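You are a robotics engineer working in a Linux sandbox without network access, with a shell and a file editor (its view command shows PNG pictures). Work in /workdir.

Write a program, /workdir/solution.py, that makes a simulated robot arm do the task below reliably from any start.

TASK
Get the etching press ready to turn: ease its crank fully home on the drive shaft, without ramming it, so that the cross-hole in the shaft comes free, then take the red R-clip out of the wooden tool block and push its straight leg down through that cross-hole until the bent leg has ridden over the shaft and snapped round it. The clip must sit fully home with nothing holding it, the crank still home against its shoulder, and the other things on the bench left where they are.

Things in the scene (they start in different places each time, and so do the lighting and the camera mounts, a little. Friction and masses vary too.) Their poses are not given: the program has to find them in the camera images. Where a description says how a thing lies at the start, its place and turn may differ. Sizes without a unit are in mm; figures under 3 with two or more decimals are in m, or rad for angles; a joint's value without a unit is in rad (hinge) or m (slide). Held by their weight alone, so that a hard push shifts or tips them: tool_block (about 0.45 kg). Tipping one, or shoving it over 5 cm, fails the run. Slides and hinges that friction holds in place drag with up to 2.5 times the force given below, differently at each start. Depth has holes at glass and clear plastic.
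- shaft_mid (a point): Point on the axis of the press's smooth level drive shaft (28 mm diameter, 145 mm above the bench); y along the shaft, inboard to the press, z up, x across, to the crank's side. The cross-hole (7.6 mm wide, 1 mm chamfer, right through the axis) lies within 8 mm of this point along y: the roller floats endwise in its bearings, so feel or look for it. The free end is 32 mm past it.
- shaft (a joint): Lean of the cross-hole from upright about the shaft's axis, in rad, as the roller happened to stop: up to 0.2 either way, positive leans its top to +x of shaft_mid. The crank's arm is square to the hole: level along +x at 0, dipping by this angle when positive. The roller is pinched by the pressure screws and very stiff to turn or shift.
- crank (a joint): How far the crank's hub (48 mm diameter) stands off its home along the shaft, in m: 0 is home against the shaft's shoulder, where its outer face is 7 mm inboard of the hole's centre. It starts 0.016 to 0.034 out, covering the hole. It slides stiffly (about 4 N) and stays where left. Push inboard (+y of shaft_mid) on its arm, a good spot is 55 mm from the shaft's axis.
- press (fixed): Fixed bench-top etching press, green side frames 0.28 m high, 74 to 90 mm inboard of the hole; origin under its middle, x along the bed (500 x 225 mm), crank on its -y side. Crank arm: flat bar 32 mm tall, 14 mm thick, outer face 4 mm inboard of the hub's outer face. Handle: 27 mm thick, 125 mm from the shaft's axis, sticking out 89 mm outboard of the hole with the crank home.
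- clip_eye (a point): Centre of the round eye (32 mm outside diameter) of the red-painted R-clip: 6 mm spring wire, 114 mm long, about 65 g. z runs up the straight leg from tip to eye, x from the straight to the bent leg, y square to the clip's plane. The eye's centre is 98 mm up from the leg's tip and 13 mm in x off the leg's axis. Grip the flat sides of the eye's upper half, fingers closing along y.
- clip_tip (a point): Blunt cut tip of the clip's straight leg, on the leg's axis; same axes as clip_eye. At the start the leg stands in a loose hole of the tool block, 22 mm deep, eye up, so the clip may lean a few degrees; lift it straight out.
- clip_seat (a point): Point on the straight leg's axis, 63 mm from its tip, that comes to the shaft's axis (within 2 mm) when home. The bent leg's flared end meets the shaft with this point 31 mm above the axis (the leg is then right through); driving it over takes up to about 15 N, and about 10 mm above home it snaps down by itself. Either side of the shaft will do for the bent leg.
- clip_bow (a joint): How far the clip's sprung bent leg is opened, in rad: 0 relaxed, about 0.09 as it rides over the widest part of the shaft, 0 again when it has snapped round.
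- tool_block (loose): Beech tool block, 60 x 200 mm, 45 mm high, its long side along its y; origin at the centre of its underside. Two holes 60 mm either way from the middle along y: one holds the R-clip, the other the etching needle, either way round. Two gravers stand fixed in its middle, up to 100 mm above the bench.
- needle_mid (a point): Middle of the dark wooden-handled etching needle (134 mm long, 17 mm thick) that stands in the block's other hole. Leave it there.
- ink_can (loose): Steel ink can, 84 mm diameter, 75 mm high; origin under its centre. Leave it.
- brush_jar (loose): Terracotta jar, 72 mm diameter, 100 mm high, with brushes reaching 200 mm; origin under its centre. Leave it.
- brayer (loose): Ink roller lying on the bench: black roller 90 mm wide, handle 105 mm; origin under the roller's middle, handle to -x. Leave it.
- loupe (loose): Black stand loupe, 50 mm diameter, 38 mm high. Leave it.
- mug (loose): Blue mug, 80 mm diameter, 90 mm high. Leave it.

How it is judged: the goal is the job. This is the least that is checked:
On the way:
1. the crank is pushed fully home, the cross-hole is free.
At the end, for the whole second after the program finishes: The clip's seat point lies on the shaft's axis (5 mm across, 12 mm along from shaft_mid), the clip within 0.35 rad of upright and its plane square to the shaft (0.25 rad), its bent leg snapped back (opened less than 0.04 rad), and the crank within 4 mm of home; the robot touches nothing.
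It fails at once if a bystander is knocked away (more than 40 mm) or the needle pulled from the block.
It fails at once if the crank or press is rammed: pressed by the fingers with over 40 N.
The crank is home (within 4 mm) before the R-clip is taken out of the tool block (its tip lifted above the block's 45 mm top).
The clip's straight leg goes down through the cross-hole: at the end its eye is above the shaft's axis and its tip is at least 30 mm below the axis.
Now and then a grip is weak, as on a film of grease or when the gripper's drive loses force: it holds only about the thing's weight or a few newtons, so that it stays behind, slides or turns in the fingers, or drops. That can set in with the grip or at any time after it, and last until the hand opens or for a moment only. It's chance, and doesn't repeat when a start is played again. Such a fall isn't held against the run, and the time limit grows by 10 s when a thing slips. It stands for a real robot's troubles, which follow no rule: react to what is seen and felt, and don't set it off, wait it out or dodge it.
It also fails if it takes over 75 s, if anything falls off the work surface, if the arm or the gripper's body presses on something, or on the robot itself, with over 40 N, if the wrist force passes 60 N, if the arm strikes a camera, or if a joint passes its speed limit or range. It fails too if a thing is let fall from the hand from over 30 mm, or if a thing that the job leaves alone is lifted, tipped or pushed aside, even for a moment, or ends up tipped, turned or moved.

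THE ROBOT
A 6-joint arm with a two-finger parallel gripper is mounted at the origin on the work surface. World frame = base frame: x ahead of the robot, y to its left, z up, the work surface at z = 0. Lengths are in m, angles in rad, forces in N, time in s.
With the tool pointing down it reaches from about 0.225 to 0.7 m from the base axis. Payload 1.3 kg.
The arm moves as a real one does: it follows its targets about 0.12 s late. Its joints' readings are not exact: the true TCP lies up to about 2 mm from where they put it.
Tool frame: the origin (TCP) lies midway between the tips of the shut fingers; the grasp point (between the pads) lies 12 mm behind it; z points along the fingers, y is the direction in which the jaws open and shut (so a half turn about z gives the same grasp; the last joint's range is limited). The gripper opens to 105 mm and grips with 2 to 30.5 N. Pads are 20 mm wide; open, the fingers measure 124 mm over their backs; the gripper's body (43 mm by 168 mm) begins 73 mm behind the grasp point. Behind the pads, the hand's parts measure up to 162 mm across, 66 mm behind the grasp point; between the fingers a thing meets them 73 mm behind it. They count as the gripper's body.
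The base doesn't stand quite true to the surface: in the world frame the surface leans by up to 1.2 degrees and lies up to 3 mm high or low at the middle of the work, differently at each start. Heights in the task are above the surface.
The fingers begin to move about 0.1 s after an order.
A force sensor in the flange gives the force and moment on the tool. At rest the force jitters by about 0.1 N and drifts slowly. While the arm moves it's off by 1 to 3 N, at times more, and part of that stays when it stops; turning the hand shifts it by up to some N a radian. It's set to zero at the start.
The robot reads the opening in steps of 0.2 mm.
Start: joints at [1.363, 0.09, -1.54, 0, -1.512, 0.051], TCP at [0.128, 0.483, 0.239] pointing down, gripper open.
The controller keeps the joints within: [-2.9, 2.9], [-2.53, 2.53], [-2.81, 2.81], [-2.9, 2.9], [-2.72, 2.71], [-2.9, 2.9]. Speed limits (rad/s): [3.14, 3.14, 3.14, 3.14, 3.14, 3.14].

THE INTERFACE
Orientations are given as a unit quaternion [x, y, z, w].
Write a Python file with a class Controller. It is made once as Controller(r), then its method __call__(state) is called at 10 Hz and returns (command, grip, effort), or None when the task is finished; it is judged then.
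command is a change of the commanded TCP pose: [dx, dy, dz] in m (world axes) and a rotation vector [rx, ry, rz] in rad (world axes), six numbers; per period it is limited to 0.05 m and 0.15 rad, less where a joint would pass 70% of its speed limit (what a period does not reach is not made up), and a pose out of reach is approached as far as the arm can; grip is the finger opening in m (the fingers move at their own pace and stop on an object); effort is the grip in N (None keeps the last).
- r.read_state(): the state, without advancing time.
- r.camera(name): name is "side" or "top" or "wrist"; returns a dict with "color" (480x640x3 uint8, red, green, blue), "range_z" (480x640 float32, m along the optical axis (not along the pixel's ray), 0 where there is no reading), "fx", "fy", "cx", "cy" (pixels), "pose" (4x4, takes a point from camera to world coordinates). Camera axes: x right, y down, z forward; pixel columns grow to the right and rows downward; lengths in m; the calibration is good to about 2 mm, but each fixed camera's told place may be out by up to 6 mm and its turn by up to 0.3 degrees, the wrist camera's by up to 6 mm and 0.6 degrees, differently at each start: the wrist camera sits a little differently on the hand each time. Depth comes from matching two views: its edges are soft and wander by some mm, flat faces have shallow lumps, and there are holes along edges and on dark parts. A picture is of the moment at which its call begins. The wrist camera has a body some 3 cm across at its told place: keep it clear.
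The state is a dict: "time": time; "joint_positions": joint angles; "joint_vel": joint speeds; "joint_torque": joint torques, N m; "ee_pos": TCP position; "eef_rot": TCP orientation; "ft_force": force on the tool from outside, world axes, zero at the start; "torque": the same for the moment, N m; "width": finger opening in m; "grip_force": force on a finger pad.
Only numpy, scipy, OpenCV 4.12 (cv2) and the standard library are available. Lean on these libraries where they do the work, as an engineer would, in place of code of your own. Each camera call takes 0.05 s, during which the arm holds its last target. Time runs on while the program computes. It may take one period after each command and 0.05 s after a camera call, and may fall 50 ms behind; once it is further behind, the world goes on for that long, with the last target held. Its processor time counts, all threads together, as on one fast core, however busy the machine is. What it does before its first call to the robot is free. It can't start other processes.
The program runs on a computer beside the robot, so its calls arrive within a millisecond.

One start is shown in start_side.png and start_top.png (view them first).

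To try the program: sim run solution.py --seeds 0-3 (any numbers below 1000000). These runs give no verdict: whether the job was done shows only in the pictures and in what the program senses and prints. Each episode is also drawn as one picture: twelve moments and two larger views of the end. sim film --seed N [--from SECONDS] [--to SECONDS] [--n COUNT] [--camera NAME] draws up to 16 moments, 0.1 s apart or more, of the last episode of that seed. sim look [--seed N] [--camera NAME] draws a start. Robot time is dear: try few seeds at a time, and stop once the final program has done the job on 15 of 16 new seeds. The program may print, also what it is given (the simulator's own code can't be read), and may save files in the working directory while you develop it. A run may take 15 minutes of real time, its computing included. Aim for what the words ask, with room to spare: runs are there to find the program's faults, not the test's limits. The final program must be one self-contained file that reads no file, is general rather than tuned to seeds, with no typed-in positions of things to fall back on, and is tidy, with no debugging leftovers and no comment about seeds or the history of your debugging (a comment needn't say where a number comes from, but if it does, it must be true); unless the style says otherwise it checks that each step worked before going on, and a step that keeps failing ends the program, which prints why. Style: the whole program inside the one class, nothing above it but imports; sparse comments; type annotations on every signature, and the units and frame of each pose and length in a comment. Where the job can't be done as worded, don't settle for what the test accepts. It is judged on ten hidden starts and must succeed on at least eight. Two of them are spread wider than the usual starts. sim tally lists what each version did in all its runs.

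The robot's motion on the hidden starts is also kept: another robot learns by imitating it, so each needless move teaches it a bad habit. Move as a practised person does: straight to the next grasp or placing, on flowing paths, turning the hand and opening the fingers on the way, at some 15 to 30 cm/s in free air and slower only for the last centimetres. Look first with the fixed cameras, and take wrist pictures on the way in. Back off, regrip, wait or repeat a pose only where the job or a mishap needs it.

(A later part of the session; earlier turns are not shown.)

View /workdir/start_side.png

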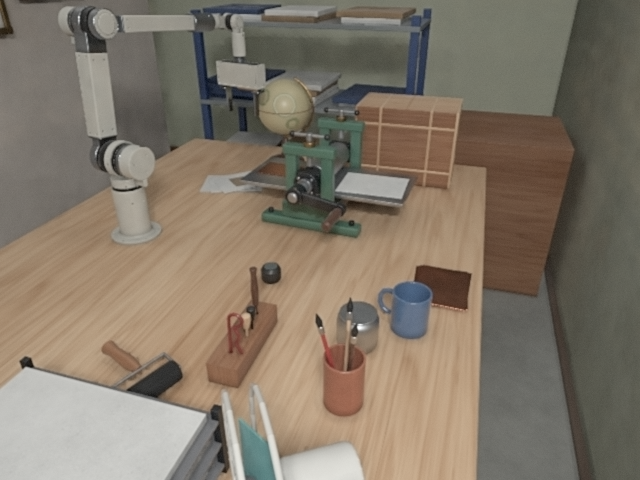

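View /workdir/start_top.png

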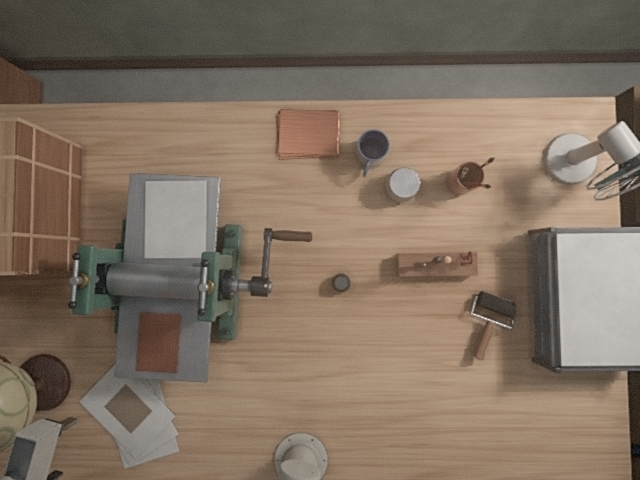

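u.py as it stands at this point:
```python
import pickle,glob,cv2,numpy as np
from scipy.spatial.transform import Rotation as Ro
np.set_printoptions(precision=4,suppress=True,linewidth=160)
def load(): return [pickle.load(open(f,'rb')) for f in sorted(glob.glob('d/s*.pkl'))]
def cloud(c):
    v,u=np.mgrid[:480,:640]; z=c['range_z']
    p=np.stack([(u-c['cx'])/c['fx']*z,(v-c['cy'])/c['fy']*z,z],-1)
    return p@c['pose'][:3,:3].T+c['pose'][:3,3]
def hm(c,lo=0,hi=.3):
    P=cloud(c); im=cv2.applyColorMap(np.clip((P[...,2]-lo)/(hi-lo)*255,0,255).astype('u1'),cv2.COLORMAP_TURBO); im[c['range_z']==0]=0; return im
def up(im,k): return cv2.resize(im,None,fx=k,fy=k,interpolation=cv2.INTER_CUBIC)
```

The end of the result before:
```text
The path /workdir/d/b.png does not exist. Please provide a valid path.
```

```bash
cd /workdir; sed -i 's/H>.262/H>.225/' v.py; python3 v.py
```

View /workdir/d/a.png

View /workdir/d/b.png

```text
[-0.0019  0.013   0.0116] [(array([0.5306, 0.1906]), 269, np.float64(0.2463081349616373)), (array([0.5414, 0.4732]), 751, np.float64(0.24326695775444515))] 0.28284717263131365 -0.03811548974814653
[-0.0186  0.0051  0.0156] [(array([0.4252, 0.2088]), 281, np.float64(0.24519586178101985)), (array([0.4222, 0.4876]), 733, np.float64(0.2434322105358002))] 0.2787890874468488 0.010961339818627217
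[0.0063 0.0152 0.0039] [(array([0.5733, 0.1982]), 215, np.float64(0.2448767271304252)), (array([0.5856, 0.4752]), 739, np.float64(0.24321911544645347))] 0.27729274066126264 -0.04432064133311513
[ 0.0196  0.0029 -0.0063] [(array([0.449 , 0.1066]), 145, np.float64(0.2508383857429434)), (array([0.4847, 0.3737]), 666, np.float64(0.24438792371516566))] 0.26952155265084543 -0.13314497000860867
[-0.0138 -0.0025  0.0161] [(array([0.6499, 0.0377]), 126, np.float64(0.2476314047199631)), (array([0.6119, 0.3067]), 484, np.float64(0.24362884950690367))] 0.2716325107740636 0.14059300512192663
[-0.0007  0.0188  0.0007] [(array([0.5364, 0.2303]), 311, np.float64(0.2437814744444235)), (array([0.4948, 0.5058]), 836, np.float64(0.2430071463572957))] 0.2786173847515664 0.14980274796573587
[-0.0148 -0.0002  0.0157] [(array([0.4811, 0.166 ]), 224, np.float64(0.24498443975947296)), (array([0.4511, 0.4348]), 810, np.float64(0.24316516053992707))] 0.27042992833575374 0.11123690586280745
[ 0.0125  0.0166 -0.0036] [(array([0.5964, 0.1352]), 204, np.float64(0.24587724330884725)), (array([0.6688, 0.3982]), 647, np.float64(0.24366202018833633))] 0.2727959181560367 -0.26860063491098374
```

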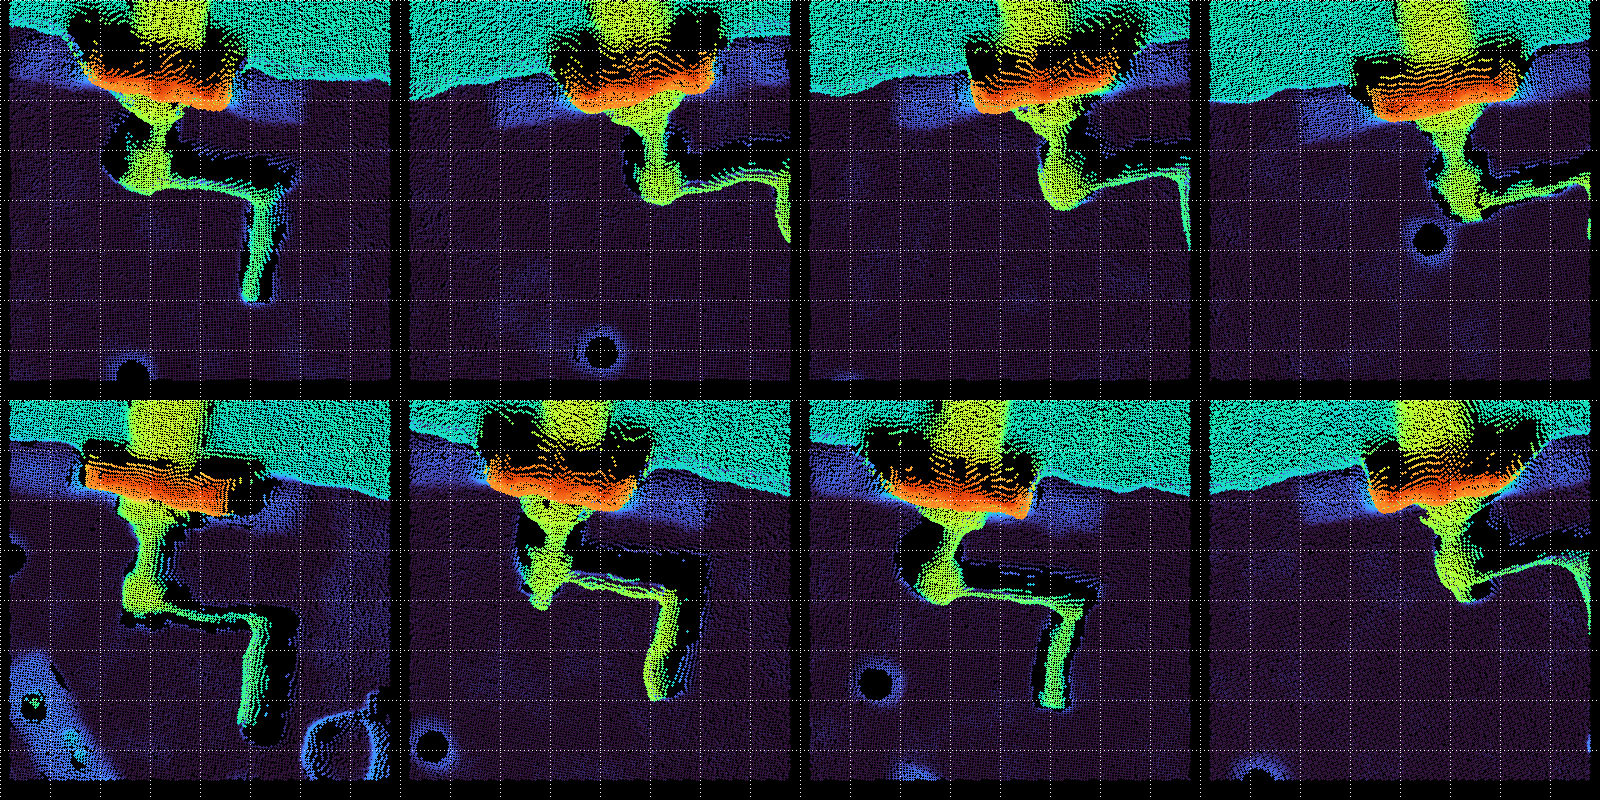

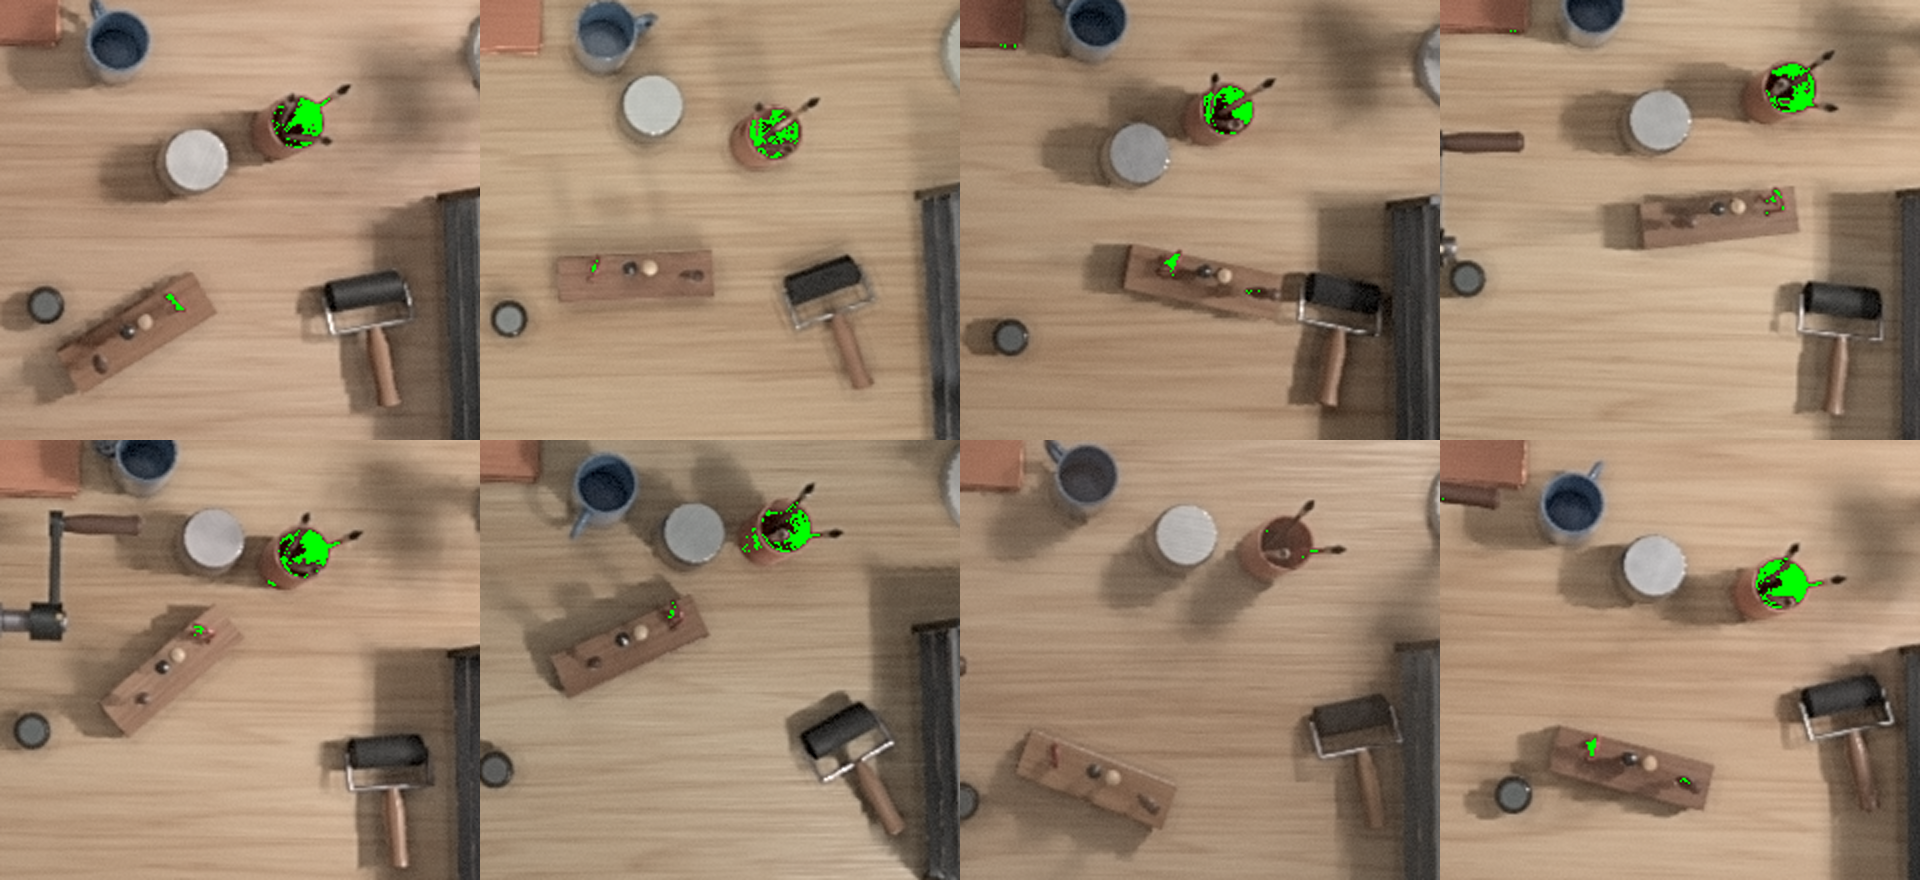

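```bash
cd /workdir; cat > rough.py <<'E'
import numpy as np, cv2
def cloud(c):
    v,u=np.mgrid[:480,:640]; z=c['range_z']
    p=np.stack([(u-c['cx'])/c['fx']*z,(v-c['cy'])/c['fy']*z,z],-1)
    return p@c['pose'][:3,:3].T+c['pose'][:3,3]
def proj(c,p):
    q=(p-c['pose'][:3,3])@c['pose'][:3,:3]
    return q[...,:2]/q[...,2:]*[c['fx'],c['fy']]+[c['cx'],c['cy']]
def rough(c):
    P=cloud(c);ok=c['range_z']>0
    m=ok&(abs(P[...,2])<.03)&(P[...,0]>.1)&(P[...,0]<.8)&(abs(P[...,1])<.6)
    Q=P[m][::7]
    for t in(.02,.008,.005,.005):
        A=np.c_[Q[:,:2],np.ones(len(Q))];k=np.linalg.lstsq(A,Q[:,2],rcond=None)[0];Q=Q[abs(A@k-Q[:,2])<t]
    H=P[...,2]-P[...,:2]@k[:2]-k[2]
    r,g,b=np.moveaxis(c['color'].astype('f4')+1,2,0)
    def rect(mask,h,size,angles):
        cell=.004;X,Y=np.meshgrid(np.arange(0,1,cell),np.arange(-.7,.8,cell),indexing='ij')
        uv=proj(c,np.stack([X,Y,X*k[0]+Y*k[1]+k[2]+h],-1)).astype('f4')
        G=cv2.remap(mask.astype('f4'),uv[...,0],uv[...,1],cv2.INTER_LINEAR)
        n=int(np.hypot(*size)/2/cell)+5;a,bb=np.mgrid[-n:n+1,-n:n+1]*cell;best=(-9,)
        for t in angles:
            d=np.maximum(abs(a*np.cos(t)+bb*np.sin(t))-size[0]/2,abs(-a*np.sin(t)+bb*np.cos(t))-size[1]/2)
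            T=(np.clip(-d/cell,-1,1)*(d<.016)).astype('f4')
            S=cv2.filter2D(G,-1,T,borderType=cv2.BORDER_CONSTANT)/T[T>0].sum()
            i=np.unravel_index(S.argmax(),S.shape)
            if S[i]>best[0]:best=(S[i],X[i],Y[i],t)
        return np.array(best)
    bed=rect(ok&(abs(H-.108)<.02),.108,(.5,.225),np.arange(-.6,.61,.025))
    blk=rect(ok&(abs(H-.045)<.015)&(r>1.2*g),.045,(.06,.2),np.arange(-1.55,1.56,.05))
    red=(r-2*g+b)/(r+g+b+60);sc=[]
    for s in(-1,1):
        p=blk[1:3]+s*.06*np.array([-np.sin(blk[3]),np.cos(blk[3])])
        g3=np.mgrid[-.025:.026:.002,-.025:.026:.002,.09:.14:.02].reshape(3,-1).T+[*p,p@k[:2]+k[2]]
        uv=np.unique(proj(c,g3).round().astype(int),axis=0)
        sc.append((np.sort(red[uv[:,1],uv[:,0]])[-12:].mean(),p))
    return k,bed,blk,sc,H,P
E
cat > v.py <<'E'
from u import *
from rough import *
import time
D=load();out=[]
for d in D:
    t=time.process_time();k,bed,blk,sc,H,P=rough(d['top']);print(bed,blk,sc,time.process_time()-t)
    x=np.array([np.cos(bed[3]),np.sin(bed[3])]);y=np.array([-x[1],x[0]])
    U=(P[...,:2]-bed[1:3])@x;V=(P[...,:2]-bed[1:3])@y+.15;ok=d['top']['range_z']>0
    im=np.zeros((400,400,3),'u1');s=ok&(abs(U)<.19)&(V<.1)&(V>-.28)
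    o=np.argsort(H[s]);col=cv2.applyColorMap(np.clip(H[s][o]/.33*255,0,255).astype('u1'),cv2.COLORMAP_TURBO)[:,0]
    for uu,vv,cc in zip(U[s][o],V[s][o],col): cv2.circle(im,(int(200+uu*1000),int(100-vv*1000)),1,cc.tolist(),-1)
    for t in range(0,400,50): im[t,::4]=255;im[::4,t]=255
    out.append(im);print(np.median(H[ok&(abs(U)>.1)&(abs(U)<.2)&(abs(V-.15)<.08)]))
cv2.imwrite('d/a.png',np.vstack([np.hstack(out[:4]),np.hstack(out[4:])]))
E
python3 v.py
```

View /workdir/d/a.png

```text
[ 0.7513  0.528   0.34   -0.2   ] [ 0.6989  0.42   -0.196   0.5   ] [(np.float32(0.14281003), array([ 0.4488, -0.2487])), (np.float32(0.057639215), array([ 0.3912, -0.1433]))] 0.48894827100000005
0.10656508882038576
[0.7522 0.452  0.356  0.175 ] [ 0.7166  0.48   -0.208   0.    ] [(np.float32(0.043964624), array([ 0.48 , -0.268])), (np.float32(0.11447457), array([ 0.48 , -0.148]))] 0.4531024560000001
0.10514960093676834
[0.7655 0.612  0.344  0.125 ] [ 0.7037  0.488  -0.34   -0.2   ] [(np.float32(0.05358203), array([ 0.4761, -0.3988])), (np.float32(0.16526334), array([ 0.4999, -0.2812]))] 0.4402289009999998
0.10615989442319779
[0.7693 0.504  0.244  0.05  ] [ 0.6821  0.548  -0.356   0.1   ] [(np.float32(0.12606354), array([ 0.554 , -0.4157])), (np.float32(0.039015457), array([ 0.542 , -0.2963]))] 0.429961595
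0.10630451285354123
[ 0.7557  0.616   0.176  -0.025 ] [ 0.7136  0.548  -0.224   0.7   ] [(np.float32(0.124779254), array([ 0.5867, -0.2699])), (np.float32(0.044529136), array([ 0.5093, -0.1781]))] 0.4064096530000003
0.10547321491899211
[0.7622 0.504  0.372  0.    ] [ 0.6972  0.564  -0.216   0.4   ] [(np.float32(0.12102163), array([ 0.5874, -0.2713])), (np.float32(0.04184626), array([ 0.5406, -0.1607]))] 0.4549797640000004
0.10587437079033668
[ 0.7664  0.456   0.304  -0.05  ] [ 0.7026  0.408  -0.208  -0.35  ] [(np.float32(0.03307323), array([ 0.3874, -0.2644])), (np.float32(0.09211227), array([ 0.4286, -0.1516]))] 0.4455296180000001
0.10656069667166924
[ 0.7581  0.664   0.272  -0.1   ] [ 0.737  0.424 -0.252 -0.25 ] [(np.float32(0.0765081), array([ 0.4092, -0.3101])), (np.float32(0.17668374), array([ 0.4388, -0.1939]))] 0.4322424140000001
0.10589251576874197
```

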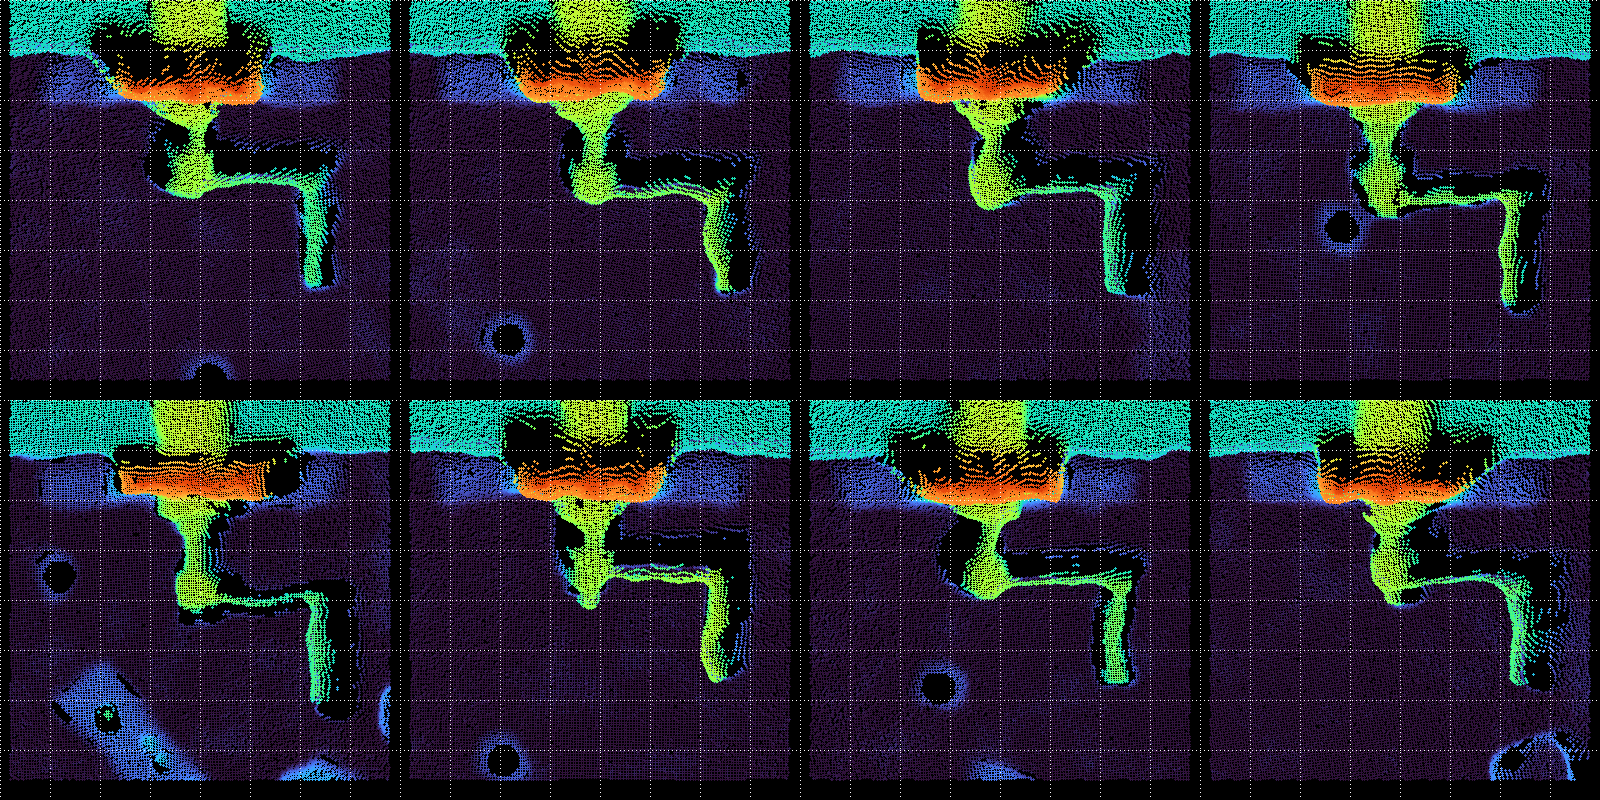

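```bash
cd /workdir; cat > ex.py <<'E'
import numpy as np, pickle, cv2
from scipy.spatial.transform import Rotation as Ro
E
sed -n '2,$p' rough.py >> ex.py; cat >> ex.py <<'E'
def down(yaw): return Ro.from_euler('z',yaw)*Ro.from_euler('x',np.pi)
class Controller:
    def __init__(s,r):
        s.r=r;s.g=s.run();s.grip=.105;s.eff=30;s.log=[];s.pics=[];s.p=None
    def __call__(s,st):
        s.st=st;s.log.append((st,None if s.p is None else s.p.copy()))
        o=next(s.g,None)
        if o is None: pickle.dump((s.log,s.pics,s.info),open(f'/workdir/d/e{s.id}.pkl','wb'))
        return o
    def step(s,p,R):
        c=np.r_[p-s.p,(R*s.R.inv()).as_rotvec()];s.p=p.copy();s.R=R;return c,s.grip,s.eff
    def go(s,p,R,T,wait=3):
        p0,R0=s.p,s.R;rv=(R*R0.inv()).as_rotvec();n=int(T*10)
        for i in range(1,n+1):
            t=i/n;t=t*t*(3-2*t);yield s.step(p0+(p-p0)*t,Ro.from_rotvec(rv*t)*R0)
        for i in range(wait): yield s.step(s.p,s.R)
    def pic(s,name,cam='wrist'):
        st=s.r.read_state();s.pics.append((name,s.r.camera(cam),st))
    def run(s):
        s.p=s.st['ee_pos'].copy();s.R=Ro.from_quat(s.st['eef_rot'])
        c=s.r.camera('top');s.id=int(abs(c['pose'][0,3])*1e5);k,bed,blk,sc,_,_=rough(c);s.info=(k,bed,blk,sc);s.pic('start')
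        x=np.array([np.cos(bed[3]),np.sin(bed[3]),0]);y=np.array([-x[1],x[0],0]);z=np.array([0,0,1.])
        h=np.r_[bed[1:3],.145]-.008*x-.235*y;h[2]+=h[:2]@k[:2]+k[2]-.009
        s.grip=0
        yield from s.go(s.p+[.03,-.04,.11],s.R,.8,0)
        Rp=Ro.from_rotvec(x*.45)*down(bed[3])
        yield from s.go(h+.03*x-.04*y+.19*z,down(bed[3]),2.2,0);s.pic('moving');yield from s.go(s.p,s.R,0);s.pic('above')
        yield from s.go(h+.055*x-.07*y+.08*z,Rp,1.);s.pic('mid')
        yield from s.go(h+.055*x-.055*y+.0*z,Rp,1.);s.pic('pre')
        f0=s.st['ft_force'].copy()
        for i in range(60):
            yield s.step(s.p+.0015*y,s.R);f=s.st['ft_force']-f0;print(np.round([(s.st['ee_pos']-h)@y*1000,(s.p-h)@y*1000,f@x,f@y,f[2]],1))
            if -f@y>14:break
        s.pic('home')
        yield from s.go(s.p-.02*y+.04*z,Rp,.6);s.pic('leave')
        yield from s.go(h+.0*x-.0*y+.125*z,down(bed[3]),1.);s.pic('hole')
        yield from s.go(h+.0*x-.03*y+.06*z,down(bed[3]),1.);s.pic('hole2')
        q=max(sc,key=lambda a:a[0])[1];x=np.array([np.cos(blk[3]),np.sin(blk[3]),0]);y=np.array([-x[1],x[0],0])
        e=np.r_[q,.121+q@k[:2]+k[2]-.009]+.013*x
        s.grip=.05
        yield from s.go(e+.12*y+.1*z,down(blk[3]),1.5);s.pic('c0')
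        yield from s.go(e+.06*y+.07*z,down(blk[3]),.7);s.pic('c1')
        yield from s.go(e+.1*y+.06*z,Ro.from_rotvec(-x*.6)*down(blk[3]),1);s.pic('cside')
        yield from s.go(e+.05*z,down(blk[3]),1);s.pic('c2')
        yield from s.go(e-.002*z,down(blk[3]),.7);s.pic('c3')
        s.grip=0
        yield from s.go(s.p,s.R,.6);s.pic('grip');print(s.st)
        yield from s.go(s.p+.1*z,s.R,1.2);s.pic('lift');s.pic('lift_side','side')
        yield from s.go(h+.15*z,down(bed[3]),1.8);s.pic('over');s.pic('over_side','side')
        yield from s.go(h+.125*z,down(bed[3]),.5);s.pic('over2')
E
sim run ex.py --seeds 0; cat > m.py <<'E'
from u import *
import sys
log,pics,info=pickle.load(open(sys.argv[1],'rb'))
ims=[]
for n,c,st in pics[1:]:
    im=c['color'][...,::-1].copy();cv2.putText(im,n,(5,20),0,.7,(0,255,255),2);ims.append(im)
while len(ims)%4:ims.append(ims[0]*0)
cv2.imwrite('d/a.png',np.vstack([np.hstack(ims[i:i+4]) for i in range(0,len(ims),4)]))
E
python3 m.py d/e51396.pkl
```

View /workdir/d/a.png

```text
seed 0: ran (28.74 s, 0.49 s of it while the program computed)
  peaks (forces smoothed over 0.04 s; joint_speed as a share of its limit): {'wrist_N': 21.53, 'joint_speed': 0.39}
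  printed:
    [-54.2 -53.5  -0.1  -0.1  -0.2]
    [-53.  -52.   -0.   -0.1   0.4]
    [-51.5 -50.5   0.1   0.1  -0.1]
    [-49.9 -49.   -0.5   0.2  -0.1]
    [-48.4 -47.5  -0.    0.3   0.1]
    [-47.  -46.   -0.3   0.1  -0.7]
    [-45.5 -44.5  -0.1  -0.    0.2]
    [-44.  -43.    0.1   0.1  -0.1]
    [-42.5 -41.5   0.2   0.1  -0.6]
    [-41.1 -40.    0.1   0.4  -0.3]
    [-39.6 -38.5   0.1   0.5  -0.6]
    [-38.  -37.    0.3   0.4  -0.1]
    [-36.5 -35.5  -0.4  -0.5  -0.5]
    [-34.9 -34.   -0.1   0.4  -0.1]
    [-33.4 -32.5  -0.1   0.3  -0.1]
    [-31.9 -31.    0.1  -0.   -0.5]
    [-30.4 -29.5  -0.2  -0.4   0.1]
    [-28.9 -28.    0.   -0.1  -0.2]
    [-27.4 -26.5  -0.   -0.1  -0.7]
    [-25.9 -25.   -0.2  -0.2  -0.4]
    [-24.4 -23.5   0.4   0.   -0.5]
    [-22.9 -22.   -0.2  -0.3  -0.4]
    [-21.3 -20.5  -0.2  -0.5   0.1]
    [-19.8 -19.   -0.6  -0.6  -0.1]
    [-18.3 -17.5   0.   -0.6  -0.3]
    [-16.8 -16.    0.3  -0.2  -0.5]
    [-16.4 -14.5  -1.5  -4.7   1.4]
    [-16.3 -13.   -2.8  -8.7   2.7]
    [-15.7 -11.5  -3.   -9.6   3.5]
    [-14.4 -10.   -3.3  -9.7   3.3]
    [-12.9  -8.5  -3.9  -9.6   3.3]
    [-11.4  -7.   -4.1 -10.    3.4]
    [-9.9 -5.5 -4.2 -9.4  3.4]
    [-8.4 -4.  -3.8 -9.5  3.8]
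    [-6.9 -2.5 -3.8 -8.9  3.9]
    [ -5.4  -1.   -3.7 -10.    3.7]
    [-3.9  0.5 -3.9 -9.4  3.3]
    [-2.4  2.  -3.9 -9.8  3.6]
    [-0.8  3.5 -3.9 -9.3  4.1]
    [ 0.7  5.  -3.6 -9.6  4.4]
    [  2.2   6.5  -4.7 -10.2   4.2]
    [ 3.7  8.  -4.  -9.7  4.3]
    [ 5.2  9.5 -4.3 -9.4  3.7]
    [ 6.7 11.  -4.1 -9.8  3.9]
    [ 8.2 12.5 -4.8 -9.4  3.8]
    [  9.8  14.   -4.8 -10.    3.9]
    [ 10.7  15.5  -5.7 -12.8   5.7]
    [ 10.8  17.   -7.4 -16.3   6.9]
    {'time': 22.7417, 'joint_positions': array([-0.43629876,  0.21536568, -1.66065173,  0.00234429, -1.26380544,
           -0.93700076]), 'joint_vel': array([ 0.00198836,  0.00127686, -0.00233998, -0.0019279 ,  0.00278715,
           -0.00095072]), 'joint_torque': array([-1.62428344, -7.16626404,  5.56514604,  0.03994831,  0.30327579,
           -0.15032543]), 'ee_pos': array([ 0.46044149, -0.24182503,  0.11866523]), 'eef_rot': array([ 9.68911988e-01,  2.47401552e-01,  1.39289463e-03, -3.03386991e-04]), 'ft_force': array([ 4.99037494, -3.24019652,  0.69877015]), 'torque': array([-0.17036503, -0.18238547, -0.03139338]), 'grip_force': 30.000667625354254, 'width': 0.005235999999999999}
seed 0 drawn, picture: /workdir/pics/film_9_0.png
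1 run
```

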